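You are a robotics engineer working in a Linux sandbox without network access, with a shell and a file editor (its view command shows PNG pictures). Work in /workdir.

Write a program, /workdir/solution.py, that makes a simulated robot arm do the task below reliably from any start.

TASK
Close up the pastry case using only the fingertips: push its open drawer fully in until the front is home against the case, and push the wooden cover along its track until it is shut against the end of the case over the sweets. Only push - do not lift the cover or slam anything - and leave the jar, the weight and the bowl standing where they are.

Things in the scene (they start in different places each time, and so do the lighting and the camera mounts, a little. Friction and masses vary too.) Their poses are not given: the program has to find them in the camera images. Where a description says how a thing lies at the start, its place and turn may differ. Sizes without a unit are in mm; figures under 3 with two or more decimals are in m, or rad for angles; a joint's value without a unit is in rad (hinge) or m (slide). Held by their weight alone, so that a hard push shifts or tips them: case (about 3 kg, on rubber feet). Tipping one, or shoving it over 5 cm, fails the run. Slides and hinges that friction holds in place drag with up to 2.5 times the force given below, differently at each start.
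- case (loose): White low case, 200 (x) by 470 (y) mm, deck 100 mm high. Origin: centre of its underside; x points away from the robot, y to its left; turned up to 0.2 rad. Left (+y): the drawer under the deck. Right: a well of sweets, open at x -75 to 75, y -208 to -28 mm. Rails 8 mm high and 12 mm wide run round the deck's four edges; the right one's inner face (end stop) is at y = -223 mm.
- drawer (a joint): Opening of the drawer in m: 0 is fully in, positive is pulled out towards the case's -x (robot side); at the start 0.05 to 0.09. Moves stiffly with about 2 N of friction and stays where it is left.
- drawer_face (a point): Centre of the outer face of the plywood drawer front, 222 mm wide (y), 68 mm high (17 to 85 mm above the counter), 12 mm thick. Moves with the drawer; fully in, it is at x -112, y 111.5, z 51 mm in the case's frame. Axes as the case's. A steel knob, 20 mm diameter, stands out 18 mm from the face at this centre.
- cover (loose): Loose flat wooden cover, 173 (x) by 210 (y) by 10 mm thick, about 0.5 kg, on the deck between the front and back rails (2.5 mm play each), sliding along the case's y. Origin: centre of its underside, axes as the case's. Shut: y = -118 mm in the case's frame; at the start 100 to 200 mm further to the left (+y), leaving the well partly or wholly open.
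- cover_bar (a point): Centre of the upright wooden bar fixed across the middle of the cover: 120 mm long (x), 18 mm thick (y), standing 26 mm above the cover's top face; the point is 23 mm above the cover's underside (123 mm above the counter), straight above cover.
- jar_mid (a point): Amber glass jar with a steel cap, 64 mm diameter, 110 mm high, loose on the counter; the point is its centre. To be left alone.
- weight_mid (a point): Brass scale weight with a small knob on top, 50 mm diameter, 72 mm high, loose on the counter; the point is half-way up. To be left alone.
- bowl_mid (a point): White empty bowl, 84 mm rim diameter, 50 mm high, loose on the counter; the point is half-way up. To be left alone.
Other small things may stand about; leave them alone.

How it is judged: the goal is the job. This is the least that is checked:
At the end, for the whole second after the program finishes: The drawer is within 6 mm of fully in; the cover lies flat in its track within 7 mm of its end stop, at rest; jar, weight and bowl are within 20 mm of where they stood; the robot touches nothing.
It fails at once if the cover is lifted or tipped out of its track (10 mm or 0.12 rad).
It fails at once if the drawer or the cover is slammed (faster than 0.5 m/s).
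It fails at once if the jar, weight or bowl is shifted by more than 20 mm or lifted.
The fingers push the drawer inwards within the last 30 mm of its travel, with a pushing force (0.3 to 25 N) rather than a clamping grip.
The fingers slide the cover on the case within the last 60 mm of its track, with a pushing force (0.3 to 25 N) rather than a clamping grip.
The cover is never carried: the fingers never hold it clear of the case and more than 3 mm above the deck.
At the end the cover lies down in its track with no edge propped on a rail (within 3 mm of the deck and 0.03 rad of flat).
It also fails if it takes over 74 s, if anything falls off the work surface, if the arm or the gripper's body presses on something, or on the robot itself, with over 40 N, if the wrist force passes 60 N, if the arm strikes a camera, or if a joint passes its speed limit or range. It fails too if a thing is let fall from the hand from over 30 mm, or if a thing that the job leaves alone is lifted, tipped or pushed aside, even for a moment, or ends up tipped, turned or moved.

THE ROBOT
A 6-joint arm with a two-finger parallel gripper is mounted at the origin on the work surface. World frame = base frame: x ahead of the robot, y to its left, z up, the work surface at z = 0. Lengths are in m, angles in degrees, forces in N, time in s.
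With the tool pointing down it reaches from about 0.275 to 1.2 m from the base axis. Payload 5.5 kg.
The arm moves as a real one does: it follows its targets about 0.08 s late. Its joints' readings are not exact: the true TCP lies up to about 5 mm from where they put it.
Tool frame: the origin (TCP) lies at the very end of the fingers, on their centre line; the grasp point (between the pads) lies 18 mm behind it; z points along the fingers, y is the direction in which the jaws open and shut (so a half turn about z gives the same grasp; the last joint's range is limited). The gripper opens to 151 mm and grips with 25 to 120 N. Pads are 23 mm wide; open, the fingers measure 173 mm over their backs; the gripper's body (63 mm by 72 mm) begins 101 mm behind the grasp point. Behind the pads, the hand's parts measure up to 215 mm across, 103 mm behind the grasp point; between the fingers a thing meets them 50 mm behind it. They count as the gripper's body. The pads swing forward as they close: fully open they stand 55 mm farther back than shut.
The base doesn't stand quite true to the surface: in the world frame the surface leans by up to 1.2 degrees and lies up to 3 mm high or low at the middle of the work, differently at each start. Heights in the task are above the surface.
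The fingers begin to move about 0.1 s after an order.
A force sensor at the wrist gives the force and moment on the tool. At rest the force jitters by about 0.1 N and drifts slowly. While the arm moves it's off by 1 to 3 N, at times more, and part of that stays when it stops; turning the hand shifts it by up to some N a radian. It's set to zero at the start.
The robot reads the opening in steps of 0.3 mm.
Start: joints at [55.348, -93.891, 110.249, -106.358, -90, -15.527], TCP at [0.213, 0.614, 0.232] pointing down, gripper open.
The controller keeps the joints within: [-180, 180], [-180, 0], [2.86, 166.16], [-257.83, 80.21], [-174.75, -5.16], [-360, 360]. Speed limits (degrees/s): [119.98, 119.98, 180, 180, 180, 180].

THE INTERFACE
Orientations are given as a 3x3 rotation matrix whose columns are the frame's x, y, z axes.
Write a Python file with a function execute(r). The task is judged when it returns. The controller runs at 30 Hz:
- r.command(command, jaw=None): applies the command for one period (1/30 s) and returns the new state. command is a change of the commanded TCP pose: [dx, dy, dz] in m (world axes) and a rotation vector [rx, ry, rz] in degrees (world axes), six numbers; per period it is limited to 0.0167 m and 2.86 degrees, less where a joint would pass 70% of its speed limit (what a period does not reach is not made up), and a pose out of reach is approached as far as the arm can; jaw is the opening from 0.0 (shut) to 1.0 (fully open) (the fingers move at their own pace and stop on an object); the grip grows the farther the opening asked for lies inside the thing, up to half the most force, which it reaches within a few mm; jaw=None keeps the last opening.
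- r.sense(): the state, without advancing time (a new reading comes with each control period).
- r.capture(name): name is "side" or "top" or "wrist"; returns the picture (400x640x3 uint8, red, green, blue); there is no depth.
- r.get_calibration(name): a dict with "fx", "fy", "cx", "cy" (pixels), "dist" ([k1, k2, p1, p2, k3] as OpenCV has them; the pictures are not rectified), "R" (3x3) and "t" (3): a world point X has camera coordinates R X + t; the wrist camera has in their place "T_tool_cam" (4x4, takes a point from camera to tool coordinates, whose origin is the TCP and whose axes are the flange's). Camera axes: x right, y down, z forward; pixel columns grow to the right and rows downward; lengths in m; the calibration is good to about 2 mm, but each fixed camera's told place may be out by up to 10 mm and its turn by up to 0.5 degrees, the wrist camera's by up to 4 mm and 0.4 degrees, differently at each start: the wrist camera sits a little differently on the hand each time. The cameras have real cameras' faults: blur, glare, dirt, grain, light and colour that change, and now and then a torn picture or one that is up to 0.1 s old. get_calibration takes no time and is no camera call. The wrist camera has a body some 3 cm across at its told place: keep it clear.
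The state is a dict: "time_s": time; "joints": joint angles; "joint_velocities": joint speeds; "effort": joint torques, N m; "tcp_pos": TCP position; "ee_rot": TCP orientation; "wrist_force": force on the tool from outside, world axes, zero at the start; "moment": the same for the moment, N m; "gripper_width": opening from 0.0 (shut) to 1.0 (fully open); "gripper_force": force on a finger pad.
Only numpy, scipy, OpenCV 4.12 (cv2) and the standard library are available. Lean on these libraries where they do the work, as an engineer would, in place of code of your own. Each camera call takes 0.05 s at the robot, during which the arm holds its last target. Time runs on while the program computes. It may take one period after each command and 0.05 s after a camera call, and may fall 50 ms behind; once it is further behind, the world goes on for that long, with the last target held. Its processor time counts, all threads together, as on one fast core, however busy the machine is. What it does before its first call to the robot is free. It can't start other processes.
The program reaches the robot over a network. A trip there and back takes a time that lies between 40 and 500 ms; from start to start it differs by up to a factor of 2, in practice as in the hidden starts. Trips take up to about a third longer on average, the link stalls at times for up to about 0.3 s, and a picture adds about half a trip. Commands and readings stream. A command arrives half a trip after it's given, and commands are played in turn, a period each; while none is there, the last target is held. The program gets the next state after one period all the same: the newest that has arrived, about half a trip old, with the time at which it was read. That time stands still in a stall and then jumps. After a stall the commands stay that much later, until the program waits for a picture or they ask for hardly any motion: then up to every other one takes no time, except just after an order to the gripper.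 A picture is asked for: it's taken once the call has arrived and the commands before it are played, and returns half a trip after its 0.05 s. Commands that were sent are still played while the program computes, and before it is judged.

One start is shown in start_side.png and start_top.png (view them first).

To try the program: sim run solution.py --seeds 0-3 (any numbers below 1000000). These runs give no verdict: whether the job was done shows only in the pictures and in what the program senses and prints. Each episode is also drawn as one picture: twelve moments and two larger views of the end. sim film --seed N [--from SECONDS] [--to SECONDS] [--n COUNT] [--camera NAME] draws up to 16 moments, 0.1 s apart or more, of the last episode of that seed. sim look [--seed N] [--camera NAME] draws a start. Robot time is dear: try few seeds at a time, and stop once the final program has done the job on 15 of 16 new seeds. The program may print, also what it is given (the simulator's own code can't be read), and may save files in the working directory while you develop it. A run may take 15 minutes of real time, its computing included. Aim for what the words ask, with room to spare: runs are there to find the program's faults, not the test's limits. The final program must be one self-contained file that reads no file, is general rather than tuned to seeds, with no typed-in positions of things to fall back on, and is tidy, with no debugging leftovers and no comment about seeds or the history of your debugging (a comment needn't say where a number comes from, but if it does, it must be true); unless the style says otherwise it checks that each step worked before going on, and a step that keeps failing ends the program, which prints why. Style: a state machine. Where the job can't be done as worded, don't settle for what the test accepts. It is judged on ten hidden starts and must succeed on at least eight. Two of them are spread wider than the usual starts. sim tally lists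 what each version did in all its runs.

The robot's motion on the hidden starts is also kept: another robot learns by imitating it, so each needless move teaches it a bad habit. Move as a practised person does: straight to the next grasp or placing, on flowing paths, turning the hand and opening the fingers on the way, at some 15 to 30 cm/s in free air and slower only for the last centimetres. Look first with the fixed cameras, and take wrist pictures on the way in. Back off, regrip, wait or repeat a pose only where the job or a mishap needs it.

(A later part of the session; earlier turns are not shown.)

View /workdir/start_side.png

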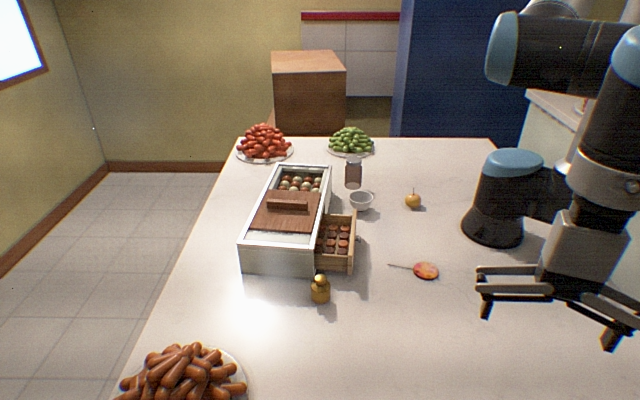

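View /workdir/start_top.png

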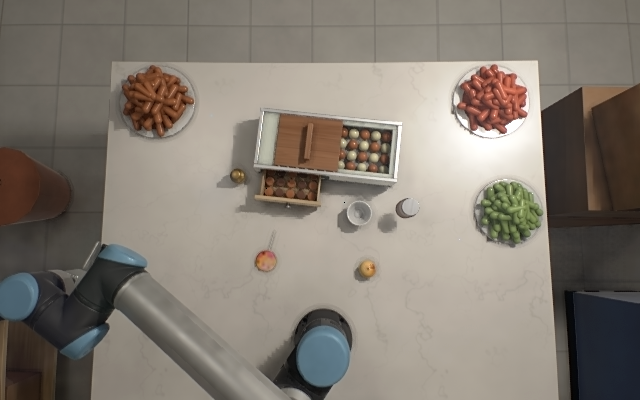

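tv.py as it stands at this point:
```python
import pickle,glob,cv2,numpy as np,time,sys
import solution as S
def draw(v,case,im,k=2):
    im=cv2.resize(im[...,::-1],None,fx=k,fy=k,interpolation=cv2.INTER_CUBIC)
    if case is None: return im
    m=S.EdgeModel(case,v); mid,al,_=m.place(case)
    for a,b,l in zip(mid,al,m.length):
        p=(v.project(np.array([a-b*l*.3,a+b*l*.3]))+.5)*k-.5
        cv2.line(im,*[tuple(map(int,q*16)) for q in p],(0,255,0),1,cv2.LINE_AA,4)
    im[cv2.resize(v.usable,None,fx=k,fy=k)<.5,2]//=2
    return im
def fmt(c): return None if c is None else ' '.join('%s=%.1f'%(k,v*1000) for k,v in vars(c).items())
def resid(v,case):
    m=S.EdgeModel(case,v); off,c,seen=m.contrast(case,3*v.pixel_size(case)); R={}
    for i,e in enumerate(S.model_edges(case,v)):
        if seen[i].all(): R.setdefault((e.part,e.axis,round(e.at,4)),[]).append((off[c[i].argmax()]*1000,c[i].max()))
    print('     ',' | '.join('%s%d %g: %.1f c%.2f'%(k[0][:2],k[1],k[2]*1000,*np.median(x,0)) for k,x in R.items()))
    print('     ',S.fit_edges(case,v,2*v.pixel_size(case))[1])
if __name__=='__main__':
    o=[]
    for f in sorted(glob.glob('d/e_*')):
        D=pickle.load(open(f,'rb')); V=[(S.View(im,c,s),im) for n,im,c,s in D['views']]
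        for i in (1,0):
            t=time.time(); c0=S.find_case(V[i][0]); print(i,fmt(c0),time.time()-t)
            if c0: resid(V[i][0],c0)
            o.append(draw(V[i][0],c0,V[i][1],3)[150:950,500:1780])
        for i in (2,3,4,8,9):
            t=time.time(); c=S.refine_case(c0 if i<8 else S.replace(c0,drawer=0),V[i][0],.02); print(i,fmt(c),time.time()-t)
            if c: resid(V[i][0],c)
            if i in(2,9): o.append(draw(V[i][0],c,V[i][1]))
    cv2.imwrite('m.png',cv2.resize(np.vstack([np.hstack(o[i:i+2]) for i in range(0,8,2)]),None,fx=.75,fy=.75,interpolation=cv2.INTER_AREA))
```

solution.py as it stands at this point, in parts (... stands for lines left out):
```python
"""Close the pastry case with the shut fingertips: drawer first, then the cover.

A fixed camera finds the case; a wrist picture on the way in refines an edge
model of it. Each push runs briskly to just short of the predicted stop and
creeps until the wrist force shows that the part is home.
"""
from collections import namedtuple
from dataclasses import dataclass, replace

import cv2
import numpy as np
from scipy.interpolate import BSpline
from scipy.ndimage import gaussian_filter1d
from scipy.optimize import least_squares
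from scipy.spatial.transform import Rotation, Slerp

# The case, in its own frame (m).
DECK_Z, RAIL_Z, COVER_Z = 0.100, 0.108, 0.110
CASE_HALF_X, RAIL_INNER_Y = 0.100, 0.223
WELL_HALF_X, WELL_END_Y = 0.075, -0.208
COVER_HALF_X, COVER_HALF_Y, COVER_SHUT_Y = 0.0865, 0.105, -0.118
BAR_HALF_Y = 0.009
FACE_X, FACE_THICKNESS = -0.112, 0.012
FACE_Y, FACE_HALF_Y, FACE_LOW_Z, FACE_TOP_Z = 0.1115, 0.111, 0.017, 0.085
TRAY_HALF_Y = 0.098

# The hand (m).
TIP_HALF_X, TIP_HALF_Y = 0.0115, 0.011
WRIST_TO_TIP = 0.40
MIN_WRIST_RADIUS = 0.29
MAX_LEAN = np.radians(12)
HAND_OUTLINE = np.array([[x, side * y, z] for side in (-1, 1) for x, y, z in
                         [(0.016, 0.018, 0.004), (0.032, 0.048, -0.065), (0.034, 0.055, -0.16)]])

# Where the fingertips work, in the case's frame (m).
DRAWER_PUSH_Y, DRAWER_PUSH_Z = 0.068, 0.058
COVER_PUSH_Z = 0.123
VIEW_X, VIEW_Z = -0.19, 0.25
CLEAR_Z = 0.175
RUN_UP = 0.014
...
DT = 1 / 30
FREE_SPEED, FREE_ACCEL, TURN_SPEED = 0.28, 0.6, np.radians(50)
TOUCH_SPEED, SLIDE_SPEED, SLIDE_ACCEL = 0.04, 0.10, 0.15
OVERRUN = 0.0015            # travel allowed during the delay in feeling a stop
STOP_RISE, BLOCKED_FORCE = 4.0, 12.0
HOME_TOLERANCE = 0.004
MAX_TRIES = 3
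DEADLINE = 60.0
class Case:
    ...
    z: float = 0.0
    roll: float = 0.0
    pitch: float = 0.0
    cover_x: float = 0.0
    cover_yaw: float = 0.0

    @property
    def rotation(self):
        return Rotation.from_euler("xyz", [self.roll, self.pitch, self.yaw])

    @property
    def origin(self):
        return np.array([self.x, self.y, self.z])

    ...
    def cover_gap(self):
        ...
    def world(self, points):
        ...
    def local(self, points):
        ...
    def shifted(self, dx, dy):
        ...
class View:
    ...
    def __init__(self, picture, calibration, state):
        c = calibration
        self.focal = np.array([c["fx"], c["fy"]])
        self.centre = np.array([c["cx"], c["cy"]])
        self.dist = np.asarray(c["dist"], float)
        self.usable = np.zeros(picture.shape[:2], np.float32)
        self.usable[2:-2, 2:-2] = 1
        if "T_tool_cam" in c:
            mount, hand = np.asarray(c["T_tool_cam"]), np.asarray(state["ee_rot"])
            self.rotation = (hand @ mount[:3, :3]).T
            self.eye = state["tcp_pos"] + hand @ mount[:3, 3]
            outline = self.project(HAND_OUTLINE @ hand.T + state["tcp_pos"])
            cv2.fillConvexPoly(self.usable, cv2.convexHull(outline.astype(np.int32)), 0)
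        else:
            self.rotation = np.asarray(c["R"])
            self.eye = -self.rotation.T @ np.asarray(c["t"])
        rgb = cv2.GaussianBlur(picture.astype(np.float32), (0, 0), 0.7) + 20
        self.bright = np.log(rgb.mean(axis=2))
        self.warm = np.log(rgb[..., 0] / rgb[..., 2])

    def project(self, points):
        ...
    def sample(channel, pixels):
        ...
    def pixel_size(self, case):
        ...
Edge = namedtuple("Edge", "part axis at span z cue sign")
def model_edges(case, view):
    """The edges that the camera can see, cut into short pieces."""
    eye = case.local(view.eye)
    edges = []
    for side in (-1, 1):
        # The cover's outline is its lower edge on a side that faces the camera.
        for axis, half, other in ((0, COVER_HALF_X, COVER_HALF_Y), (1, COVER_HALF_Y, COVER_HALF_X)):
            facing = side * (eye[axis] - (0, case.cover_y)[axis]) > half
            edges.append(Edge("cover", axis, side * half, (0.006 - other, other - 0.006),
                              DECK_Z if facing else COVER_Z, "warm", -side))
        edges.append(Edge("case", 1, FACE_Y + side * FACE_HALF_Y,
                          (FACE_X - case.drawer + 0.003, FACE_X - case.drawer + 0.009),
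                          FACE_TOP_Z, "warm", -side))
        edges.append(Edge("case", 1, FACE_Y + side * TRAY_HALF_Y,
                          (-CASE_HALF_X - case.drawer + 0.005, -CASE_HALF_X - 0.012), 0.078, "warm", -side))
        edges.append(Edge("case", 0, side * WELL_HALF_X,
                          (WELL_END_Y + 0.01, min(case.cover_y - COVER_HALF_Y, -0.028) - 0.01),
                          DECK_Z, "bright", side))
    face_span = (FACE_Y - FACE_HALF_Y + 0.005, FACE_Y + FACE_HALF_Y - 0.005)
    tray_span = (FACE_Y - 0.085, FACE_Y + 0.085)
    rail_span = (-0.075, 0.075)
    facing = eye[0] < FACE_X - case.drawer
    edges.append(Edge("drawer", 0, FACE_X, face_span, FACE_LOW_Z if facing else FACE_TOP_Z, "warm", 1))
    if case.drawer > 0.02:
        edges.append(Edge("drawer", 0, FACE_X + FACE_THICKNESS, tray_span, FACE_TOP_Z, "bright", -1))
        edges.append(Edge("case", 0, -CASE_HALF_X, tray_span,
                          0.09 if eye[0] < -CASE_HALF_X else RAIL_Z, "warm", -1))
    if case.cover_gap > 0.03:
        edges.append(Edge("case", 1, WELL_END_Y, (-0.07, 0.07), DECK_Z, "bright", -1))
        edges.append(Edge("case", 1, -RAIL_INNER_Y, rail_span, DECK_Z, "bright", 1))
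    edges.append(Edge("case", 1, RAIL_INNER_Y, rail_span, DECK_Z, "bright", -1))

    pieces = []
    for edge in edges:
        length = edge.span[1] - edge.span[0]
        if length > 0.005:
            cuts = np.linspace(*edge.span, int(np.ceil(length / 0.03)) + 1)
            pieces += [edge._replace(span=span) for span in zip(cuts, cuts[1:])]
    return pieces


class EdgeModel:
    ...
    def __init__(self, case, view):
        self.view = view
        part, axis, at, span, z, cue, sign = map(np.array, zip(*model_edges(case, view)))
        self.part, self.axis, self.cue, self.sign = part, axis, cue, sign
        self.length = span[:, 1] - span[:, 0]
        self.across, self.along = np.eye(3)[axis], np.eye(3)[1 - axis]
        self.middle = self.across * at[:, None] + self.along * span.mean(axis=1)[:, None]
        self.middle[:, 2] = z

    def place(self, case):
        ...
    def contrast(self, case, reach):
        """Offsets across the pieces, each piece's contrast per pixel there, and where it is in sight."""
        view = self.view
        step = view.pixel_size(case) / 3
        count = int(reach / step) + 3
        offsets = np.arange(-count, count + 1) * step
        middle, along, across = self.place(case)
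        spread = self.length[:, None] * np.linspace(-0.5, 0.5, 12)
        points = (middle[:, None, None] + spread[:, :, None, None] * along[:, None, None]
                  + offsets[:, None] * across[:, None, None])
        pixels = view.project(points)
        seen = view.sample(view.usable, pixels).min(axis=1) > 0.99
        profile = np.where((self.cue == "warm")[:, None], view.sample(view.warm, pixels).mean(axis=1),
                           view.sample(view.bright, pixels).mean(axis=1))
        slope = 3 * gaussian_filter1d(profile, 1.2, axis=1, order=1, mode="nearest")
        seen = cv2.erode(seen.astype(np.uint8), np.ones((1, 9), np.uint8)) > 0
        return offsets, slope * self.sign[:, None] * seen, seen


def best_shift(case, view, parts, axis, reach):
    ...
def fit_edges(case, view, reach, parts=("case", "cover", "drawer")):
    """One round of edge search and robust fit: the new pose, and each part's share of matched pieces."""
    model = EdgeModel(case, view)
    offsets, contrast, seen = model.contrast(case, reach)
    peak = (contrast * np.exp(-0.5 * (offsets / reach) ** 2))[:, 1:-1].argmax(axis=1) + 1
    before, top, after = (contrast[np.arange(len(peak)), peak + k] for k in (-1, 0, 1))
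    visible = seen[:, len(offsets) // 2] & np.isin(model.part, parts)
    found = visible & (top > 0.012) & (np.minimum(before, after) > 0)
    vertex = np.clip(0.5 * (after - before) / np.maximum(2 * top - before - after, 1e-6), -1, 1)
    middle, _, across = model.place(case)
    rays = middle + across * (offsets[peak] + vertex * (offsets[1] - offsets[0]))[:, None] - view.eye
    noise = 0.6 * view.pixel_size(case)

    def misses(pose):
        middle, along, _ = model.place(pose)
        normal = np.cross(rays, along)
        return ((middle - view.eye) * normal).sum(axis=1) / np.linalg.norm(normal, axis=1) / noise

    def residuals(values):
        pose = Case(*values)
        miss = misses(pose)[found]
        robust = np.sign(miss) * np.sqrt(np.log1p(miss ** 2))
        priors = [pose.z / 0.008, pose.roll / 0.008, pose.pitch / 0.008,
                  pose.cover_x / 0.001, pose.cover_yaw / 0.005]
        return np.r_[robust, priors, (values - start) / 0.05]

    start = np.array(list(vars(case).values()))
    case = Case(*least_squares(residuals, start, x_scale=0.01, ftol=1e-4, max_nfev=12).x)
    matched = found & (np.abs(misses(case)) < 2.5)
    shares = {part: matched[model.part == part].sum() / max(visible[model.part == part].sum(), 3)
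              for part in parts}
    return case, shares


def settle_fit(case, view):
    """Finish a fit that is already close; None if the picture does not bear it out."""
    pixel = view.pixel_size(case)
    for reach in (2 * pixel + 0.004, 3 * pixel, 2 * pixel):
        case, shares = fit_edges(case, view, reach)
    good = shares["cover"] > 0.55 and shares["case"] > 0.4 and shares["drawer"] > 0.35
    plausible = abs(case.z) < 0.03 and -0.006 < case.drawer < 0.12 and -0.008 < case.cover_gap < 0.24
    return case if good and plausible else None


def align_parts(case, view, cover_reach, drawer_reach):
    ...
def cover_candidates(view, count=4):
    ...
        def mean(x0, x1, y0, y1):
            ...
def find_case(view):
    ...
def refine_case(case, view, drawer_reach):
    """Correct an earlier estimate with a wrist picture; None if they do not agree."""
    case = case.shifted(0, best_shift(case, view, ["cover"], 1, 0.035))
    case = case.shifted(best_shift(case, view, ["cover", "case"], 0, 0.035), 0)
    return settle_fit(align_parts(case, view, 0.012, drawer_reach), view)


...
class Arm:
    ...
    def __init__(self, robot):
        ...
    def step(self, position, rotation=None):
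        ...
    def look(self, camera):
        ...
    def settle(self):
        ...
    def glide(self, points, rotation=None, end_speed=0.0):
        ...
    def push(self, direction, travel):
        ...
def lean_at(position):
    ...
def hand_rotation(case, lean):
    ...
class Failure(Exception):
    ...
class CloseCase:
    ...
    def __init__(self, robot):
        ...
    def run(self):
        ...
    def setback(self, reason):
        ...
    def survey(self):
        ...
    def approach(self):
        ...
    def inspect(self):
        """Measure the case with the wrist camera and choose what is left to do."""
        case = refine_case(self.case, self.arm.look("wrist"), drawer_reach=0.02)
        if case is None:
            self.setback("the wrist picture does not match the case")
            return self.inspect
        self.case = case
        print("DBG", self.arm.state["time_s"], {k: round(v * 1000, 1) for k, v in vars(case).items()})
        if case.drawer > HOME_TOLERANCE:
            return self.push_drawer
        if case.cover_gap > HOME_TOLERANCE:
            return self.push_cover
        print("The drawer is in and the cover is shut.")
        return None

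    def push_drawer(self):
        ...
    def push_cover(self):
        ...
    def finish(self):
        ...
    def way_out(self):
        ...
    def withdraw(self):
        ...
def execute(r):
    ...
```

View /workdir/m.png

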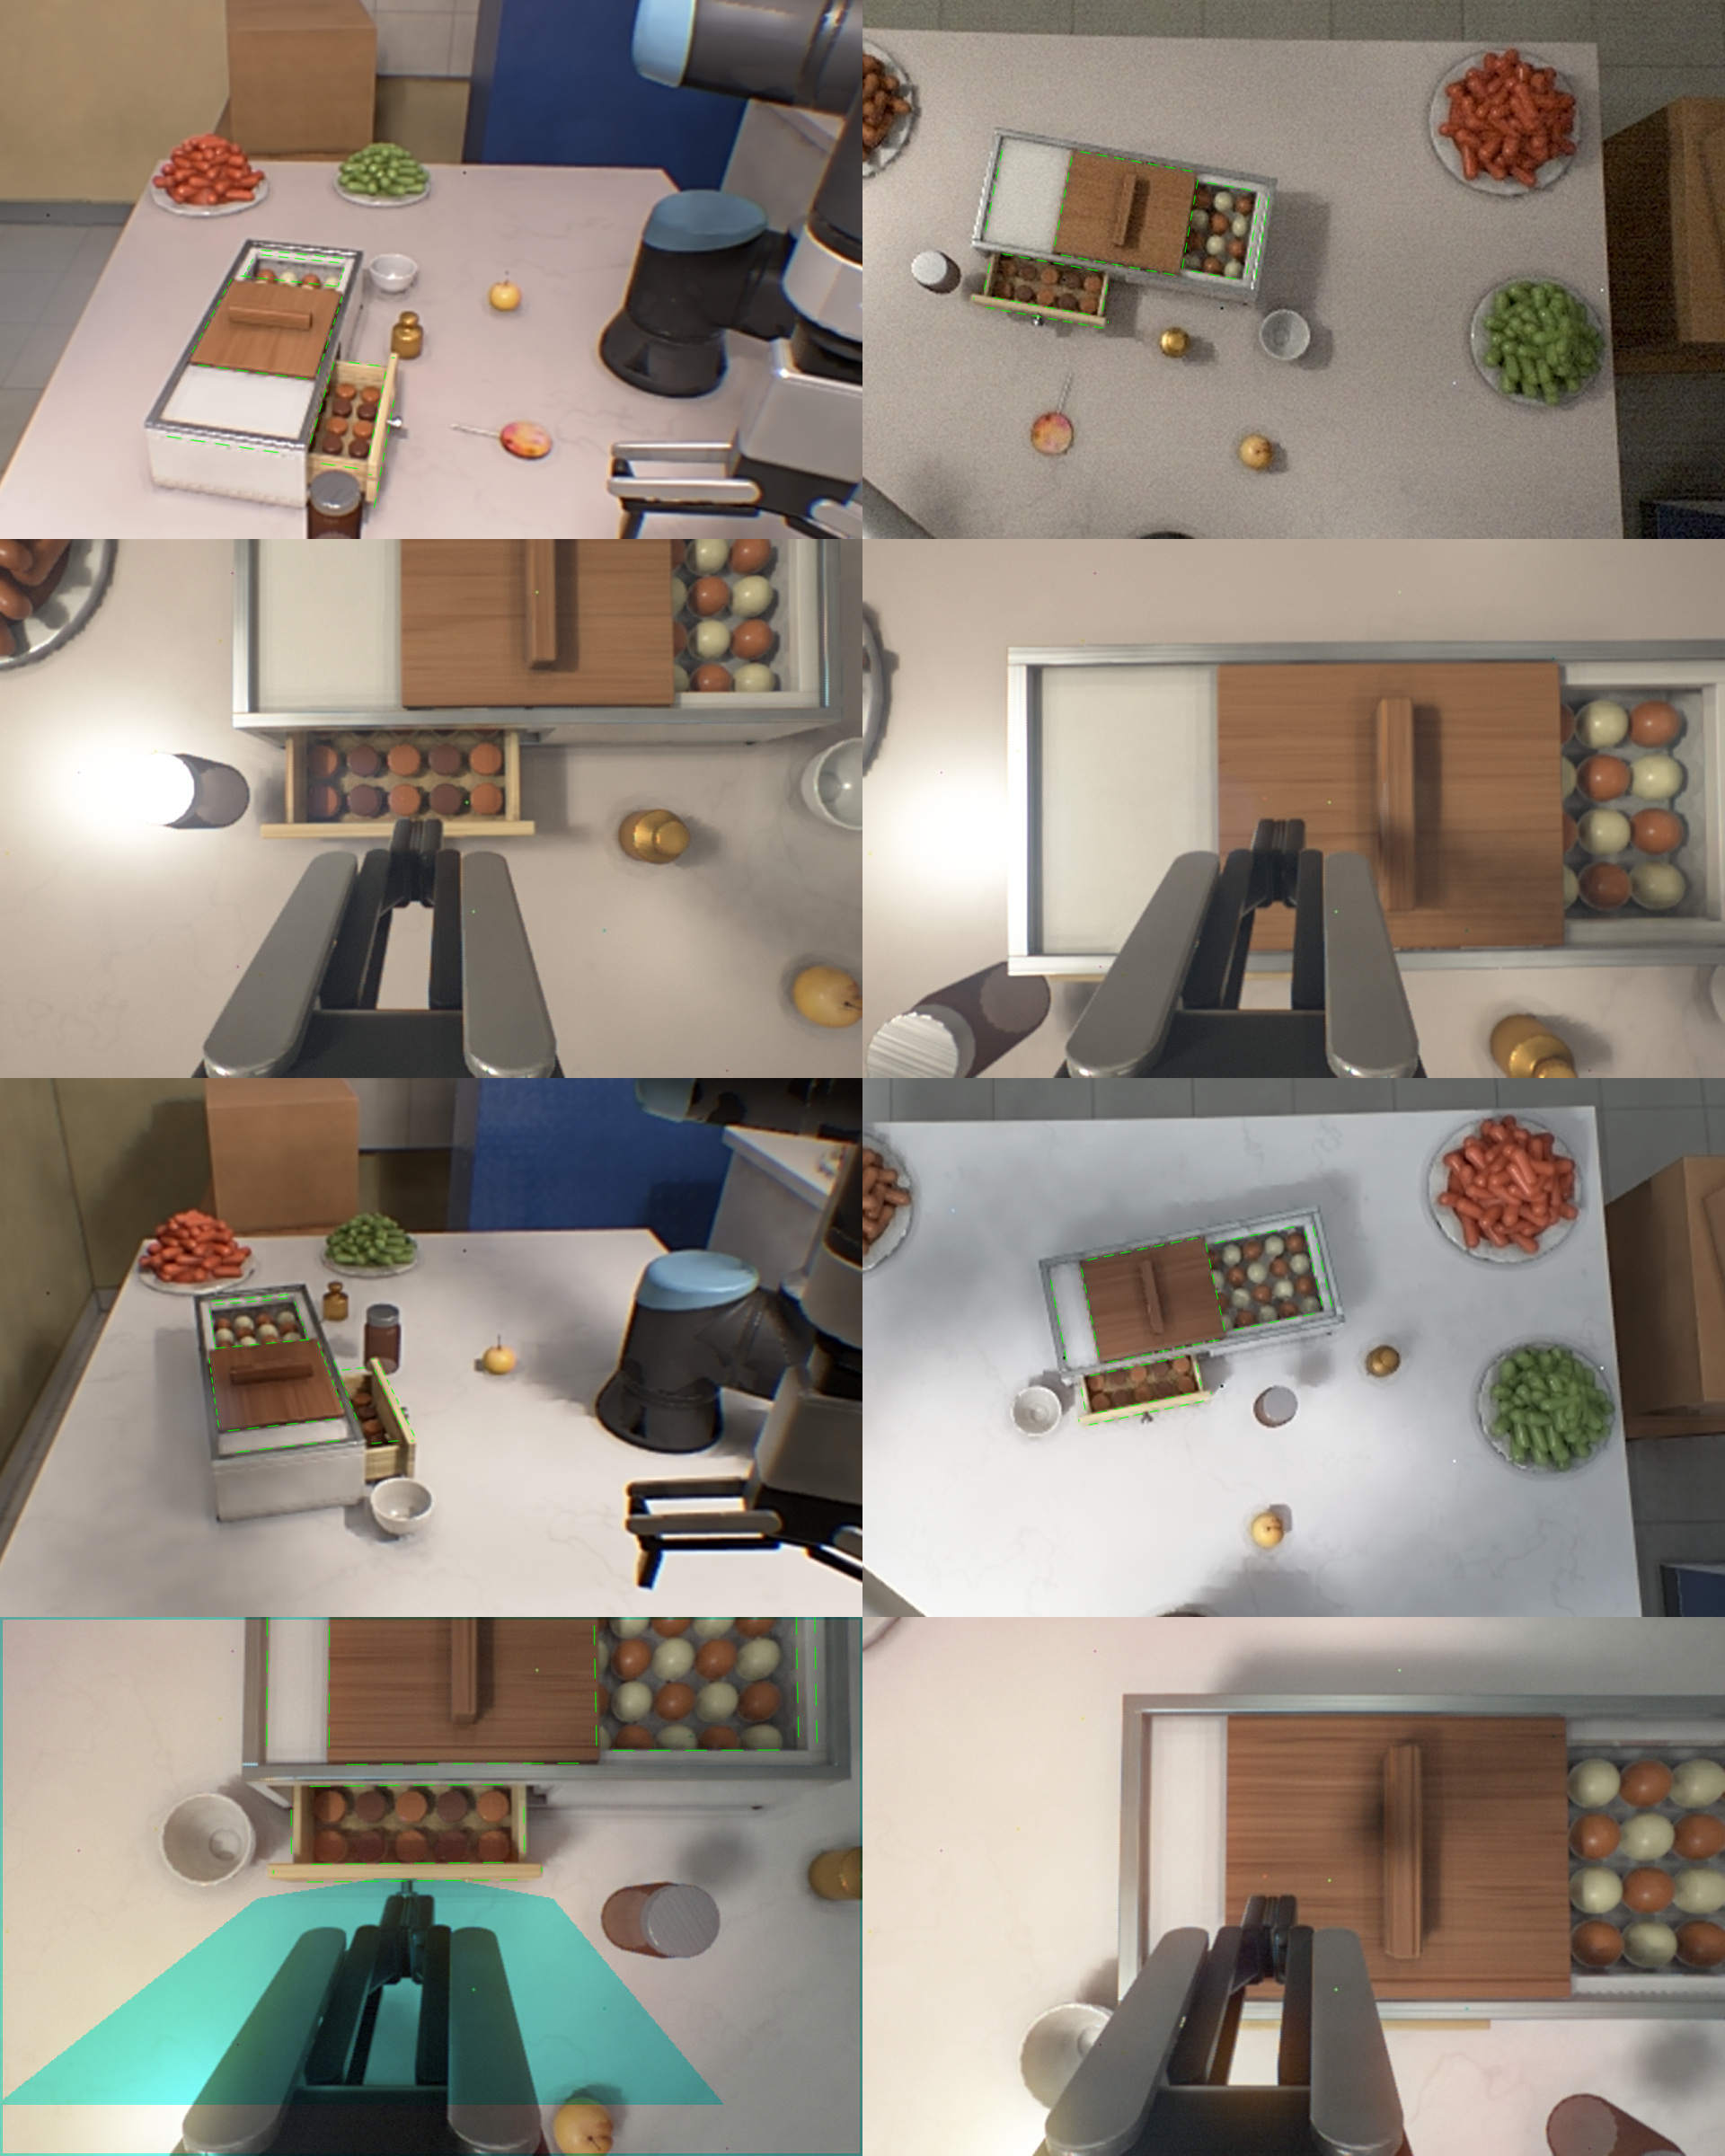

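```bash
cd /workdir; python3 - <<'E'
s=open('solution.py').read()
def rep(a,b):
    global s
    assert s.count(a)==1,a
    s=s.replace(a,b)
rep('''HAND_OUTLINE = np.array([[x, side * y, z] for side in (-1, 1) for x, y, z in
                         [(0.016, 0.018, 0.004), (0.032, 0.048, -0.065), (0.034, 0.055, -0.16)]])''',
'''# The shut hand as the wrist camera sees it: (x, half width, z) in the tool's frame.
HAND_PROFILE = [(0.016, 0.017, 0.0), (0.016, 0.017, -0.025), (0.026, 0.042, -0.055),
                (0.026, 0.042, -0.14), (-0.04, 0.07, -0.14)]
HAND_OUTLINE = np.array([[x, side * y, z] for side in (-1, 1) for x, y, z in HAND_PROFILE[::side]])''')
rep("cv2.fillConvexPoly(self.usable, cv2.convexHull(outline.astype(np.int32)), 0)","cv2.fillPoly(self.usable, [outline.astype(np.int32)], 0)")
rep("TRAY_HALF_Y = 0.098","TRAY_HALF_Y, TRAY_TOP_Z = 0.1045, 0.055")
rep("-CASE_HALF_X - 0.012), 0.078,","-CASE_HALF_X - 0.012), TRAY_TOP_Z,")
rep("CASE_HALF_X, RAIL_INNER_Y = 0.100, 0.223","CASE_HALF_X, CASE_HALF_Y, RAIL_INNER_Y = 0.100, 0.235, 0.223")
rep('''        if "T_tool_cam" in c:
''','''        self.on_wrist = "T_tool_cam" in c
        if self.on_wrist:
''')
rep('''    @property
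    def rotation(self):''','''    @cached_property
    def rotation(self):''')
rep("from dataclasses import dataclass, replace\n","from dataclasses import asdict, astuple, dataclass, replace\nfrom functools import cached_property\n")
rep("vars(case).items()","asdict(case).items()")
rep('''    if case.cover_gap > 0.03:
        edges.append(Edge("case", 1, WELL_END_Y, (-0.07, 0.07), DECK_Z, "bright", -1))
        edges.append(Edge("case", 1, -RAIL_INNER_Y, rail_span, DECK_Z, "bright", 1))
''','''    if not view.on_wrist:
        edges.append(Edge("case", 1, WELL_END_Y, (-0.07, 0.07), DECK_Z, "bright", -1))
''')
rep('''    pieces = []
    for edge in edges:''','''    pieces = []
    for edge in edges:''')
rep('''        self.part, self.axis, self.cue, self.sign = part, axis, cue, sign
''','''        self.part, self.axis, self.cue, self.sign = part, axis, cue, sign
        same_edge = (part[:, None] == part) & (axis[:, None] == axis) & (at[:, None] == at)
        self.pooling = same_edge / same_edge.sum(axis=1, keepdims=True)
''')
rep('''    peak = (contrast * np.exp(-0.5 * (offsets / reach) ** 2))[:, 1:-1].argmax(axis=1) + 1
''','''    # A piece prefers a step that is near, and that the rest of its edge shows too.
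    support = np.tanh(contrast / 0.06)
    preference = contrast * np.maximum(model.pooling @ support, 0) * np.exp(-0.5 * (offsets / reach) ** 2)
    peak = preference[:, 1:-1].argmax(axis=1) + 1
''')
rep("noise = 0.6 * view.pixel_size(case)","noise = 0.3 * reach\n    level = 0.01 if view.on_wrist else 0.001      # only a close view shows height and lean")
rep("pose.z / 0.008, pose.roll / 0.008, pose.pitch / 0.008,","pose.z / level, pose.roll / level, pose.pitch / level,")
rep("np.array(list(vars(case).values()))","np.array(astuple(case))")
rep("for reach in (2 * pixel + 0.004, 3 * pixel, 2 * pixel):","for reach in (0.009, 0.003 + 1.5 * pixel, 2 * pixel):")
rep("align_parts(case, view, 0.012, drawer_reach)","align_parts(case, view, 0.03, drawer_reach)")
rep("np.linspace(-0.5, 0.5, 12)","np.linspace(-0.45, 0.45, 10)")
rep('''        points = (middle[:, None, None] + spread[:, :, None, None] * along[:, None, None]
                  + offsets[:, None] * across[:, None, None])
        pixels = view.project(points)
''','''        points = middle[:, None] + offsets[:, None] * across[:, None]
        centres = view.project(points)
        lengthwise = view.project(points + self.length[:, None, None] * along[:, None]) - centres
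        spread = np.linspace(-0.45, 0.45, 10, dtype=np.float32)
        pixels = centres[:, None] + spread[:, None, None] * lengthwise[:, None]
''')
rep("        spread = self.length[:, None] * np.linspace(-0.45, 0.45, 10)\n","")
open('solution.py','w').write(s)
E
sed -i 's/vars(c).items()/S.asdict(c).items()/' tv.py
python3 tv.py
```

View /workdir/m.png

```text
1 x=618.4 y=78.1 yaw=-167.5 cover_y=7.2 drawer=72.7 z=0.4 roll=-0.1 pitch=-0.1 cover_x=0.7 cover_yaw=0.2 0.3805837631225586
      co0 -86.5: 0.0 c0.20 | co1 -105: 7.3 c0.05 | ca1 0.5: -11.7 c-0.00 | ca1 7: 5.8 c0.04 | ca0 -75: 0.5 c0.09 | co0 86.5: 1.0 c0.14 | co1 105: -0.5 c0.16 | ca1 222.5: -8.8 c0.00 | ca1 216: 9.7 c0.08 | ca0 75: -2.4 c0.20 | dr0 -112: 0.5 c0.08 | dr0 -100: 0.0 c0.27 | ca0 -100: -1.0 c0.19 | ca1 -208: -1.9 c0.05 | ca1 223: 0.0 c0.21
      {'case': np.float64(0.8666666666666667), 'cover': np.float64(0.9615384615384616), 'drawer': np.float64(1.0)}
0 x=619.8 y=76.6 yaw=-161.6 cover_y=0.7 drawer=73.8 z=0.0 roll=0.0 pitch=0.1 cover_x=0.4 cover_yaw=-0.4 0.37359094619750977
      co0 -86.5: 0.0 c0.15 | co1 -105: -3.9 c0.08 | ca1 0.5: -4.5 c0.04 | ca1 7: 12.3 c0.10 | ca0 -75: 1.1 c0.40 | co0 86.5: 1.1 c0.12 | co1 105: 1.1 c0.14 | ca1 222.5: 10.0 c0.03 | ca1 216: -10.0 c0.12 | ca0 75: -1.1 c0.30 | dr0 -112: -1.1 c0.05 | dr0 -100: 1.1 c0.37 | ca0 -100: 0.0 c0.14 | ca1 -208: 3.3 c0.41 | ca1 223: 0.0 c0.16
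      {'case': np.float64(0.9285714285714286), 'cover': np.float64(0.9230769230769231), 'drawer': np.float64(1.0)}
2 None 0.16077876091003418
3 x=606.6 y=66.3 yaw=-177.4 cover_y=2.8 drawer=72.7 z=-7.6 roll=-10.3 pitch=-3.9 cover_x=-0.2 cover_yaw=4.0 0.19132614135742188
      co0 -86.5: 0.0 c0.13 | co1 -105: 0.2 c0.07 | ca1 0.5: 0.0 c0.04 | ca1 7: 1.9 c0.05 | ca0 -75: 0.0 c0.18 | co1 105: 0.0 c0.13 | ca1 222.5: 3.1 c0.01 | ca1 216: -1.4 c0.07 | dr0 -100: -4.3 c0.07 | ca0 -100: -0.4 c0.08 | ca1 223: 0.0 c0.18
      {'case': np.float64(0.9473684210526315), 'cover': np.float64(1.0), 'drawer': np.float64(0.6666666666666666)}
4 x=606.9 y=67.0 yaw=-179.7 cover_y=2.6 drawer=73.2 z=-9.1 roll=-7.3 pitch=-2.7 cover_x=-1.2 cover_yaw=-0.6 0.17603659629821777
      co0 -86.5: 0.0 c0.12 | co1 -105: -0.3 c0.09 | ca1 0.5: 0.0 c0.04 | ca1 7: 1.4 c0.06 | ca0 -75: 0.0 c0.15 | co1 105: 0.0 c0.13 | ca1 222.5: 2.4 c0.01 | ca1 216: -2.1 c0.05 | dr0 -100: 0.0 c0.04 | ca0 -100: 0.0 c0.07 | ca1 223: 0.0 c0.18
      {'case': np.float64(0.7777777777777778), 'cover': np.float64(1.0), 'drawer': np.float64(0.5)}
8 x=606.6 y=66.4 yaw=-167.1 cover_y=5.4 drawer=-0.5 z=-2.4 roll=1.2 pitch=-2.4 cover_x=0.6 cover_yaw=1.7 0.1806473731994629
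      co0 -86.5: 0.0 c0.15 | co1 -105: 0.1 c0.09 | ca1 0.5: 3.6 c0.01 | ca0 -75: 0.0 c0.27 | co1 105: 0.0 c0.12 | ca1 222.5: 3.3 c0.02 | dr0 -112: 0.1 c0.06 | ca1 223: 0.0 c0.15
      {'case': np.float64(0.7142857142857143), 'cover': np.float64(1.0), 'drawer': np.float64(1.0)}
9 None 0.20122957229614258
1 x=606.0 y=4.7 yaw=180.9 cover_y=32.2 drawer=61.6 z=-0.1 roll=-0.0 pitch=-0.1 cover_x=0.5 cover_yaw=1.3 0.3683440685272217
      co0 -86.5: 3.0 c0.14 | co1 -105: 8.6 c0.06 | ca1 0.5: -2.0 c0.00 | ca1 7: 5.0 c0.03 | ca0 -75: 4.0 c0.27 | co0 86.5: 0.0 c0.10 | co1 105: -2.5 c0.15 | ca1 222.5: -10.1 c0.01 | ca1 216: 2.0 c0.11 | ca0 75: -2.0 c0.28 | dr0 -112: 0.5 c0.07 | dr0 -100: 0.0 c0.34 | ca0 -100: -0.5 c0.18 | ca1 -208: -3.0 c0.13 | ca1 223: 1.0 c0.01
      {'case': np.float64(0.8333333333333334), 'cover': np.float64(1.0), 'drawer': np.float64(0.9285714285714286)}
0 x=603.5 y=-12.7 yaw=179.9 cover_y=64.7 drawer=60.9 z=-0.4 roll=0.0 pitch=0.1 cover_x=0.2 cover_yaw=-0.2 0.27405786514282227
      co0 -86.5: 2.2 c0.11 | co1 -105: -2.8 c0.08 | ca1 0.5: 1.1 c0.05 | ca1 7: 12.2 c0.11 | ca0 -75: 2.2 c0.27 | co0 86.5: -1.1 c0.12 | co1 105: 0.0 c0.13 | ca1 222.5: 1.1 c0.04 | ca1 216: -11.6 c0.13 | ca0 75: -2.2 c0.27 | dr0 -112: -0.6 c0.05 | dr0 -100: 1.1 c0.40 | ca0 -100: 0.0 c0.14 | ca1 -208: 6.6 c0.35 | ca1 223: -1.1 c0.10
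      {'case': np.float64(0.78125), 'cover': np.float64(0.9615384615384616), 'drawer': np.float64(1.0)}
2 x=611.0 y=-28.7 yaw=183.6 cover_y=65.2 drawer=63.2 z=-9.8 roll=-12.3 pitch=-4.7 cover_x=1.3 cover_yaw=-0.8 0.2140491008758545
      co0 -86.5: 0.0 c0.13 | co1 -105: 0.0 c0.10 | ca1 0.5: 0.4 c0.11 | ca1 7: 4.0 c0.04 | ca0 -75: 0.4 c0.26 | co1 105: 0.0 c0.14 | ca1 222.5: 4.0 c0.06 | ca1 216: -0.8 c0.07 | dr0 -112: -0.6 c0.07 | dr0 -100: -0.2 c0.30 | ca0 -100: -0.4 c0.10 | ca1 223: -0.4 c0.14
      {'case': np.float64(0.95), 'cover': np.float64(0.9230769230769231), 'drawer': np.float64(1.0)}
3 x=613.1 y=-27.0 yaw=176.2 cover_y=66.5 drawer=66.4 z=-10.4 roll=-2.2 pitch=-7.5 cover_x=-1.7 cover_yaw=4.3 0.24415969848632812
      co0 -86.5: -0.4 c0.19 | co1 -105: -1.2 c0.09 | ca1 0.5: 0.4 c0.08 | ca1 7: 0.0 c0.08 | ca0 -75: -0.4 c0.24 | co1 105: 0.4 c0.15 | ca1 222.5: 3.6 c0.06 | ca1 216: -3.2 c0.06 | dr0 -112: -0.2 c0.06 | dr0 -100: 0.0 c0.32 | ca0 -100: 1.6 c0.11 | ca1 223: 0.0 c0.16
      {'case': np.float64(0.75), 'cover': np.float64(0.9230769230769231), 'drawer': np.float64(1.0)}
4 x=609.6 y=-27.2 yaw=183.3 cover_y=65.6 drawer=63.7 z=-11.9 roll=-10.6 pitch=12.7 cover_x=2.2 cover_yaw=0.8 0.24170136451721191
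      co0 -86.5: 0.0 c0.17 | co1 -105: -1.9 c0.09 | ca1 0.5: 1.1 c0.12 | ca1 7: 0.4 c0.05 | ca0 -75: 0.0 c0.18 | co1 105: 0.4 c0.16 | ca1 222.5: 3.2 c0.06 | ca1 216: -1.2 c0.08 | dr0 -112: 0.7 c0.04 | dr0 -100: 0.2 c0.29 | ca0 -100: -0.5 c0.11 | ca1 223: -0.5 c0.14
      {'case': np.float64(0.9473684210526315), 'cover': np.float64(0.9090909090909091), 'drawer': np.float64(0.8571428571428571)}
8 x=613.8 y=-27.4 yaw=177.3 cover_y=67.1 drawer=2.5 z=-6.2 roll=-1.7 pitch=3.1 cover_x=0.7 cover_yaw=-0.6 0.20607566833496094
      co0 -86.5: 0.0 c0.11 | co1 -105: 0.0 c0.09 | ca1 0.5: 1.8 c0.10 | ca0 -75: 0.0 c0.27 | co1 105: 0.0 c0.16 | ca1 222.5: 3.0 c0.01 | dr0 -112: 0.0 c0.05 | ca1 223: -0.2 c0.12
      {'case': np.float64(0.8), 'cover': np.float64(1.0), 'drawer': np.float64(1.0)}
9 None 0.19237375259399414
```

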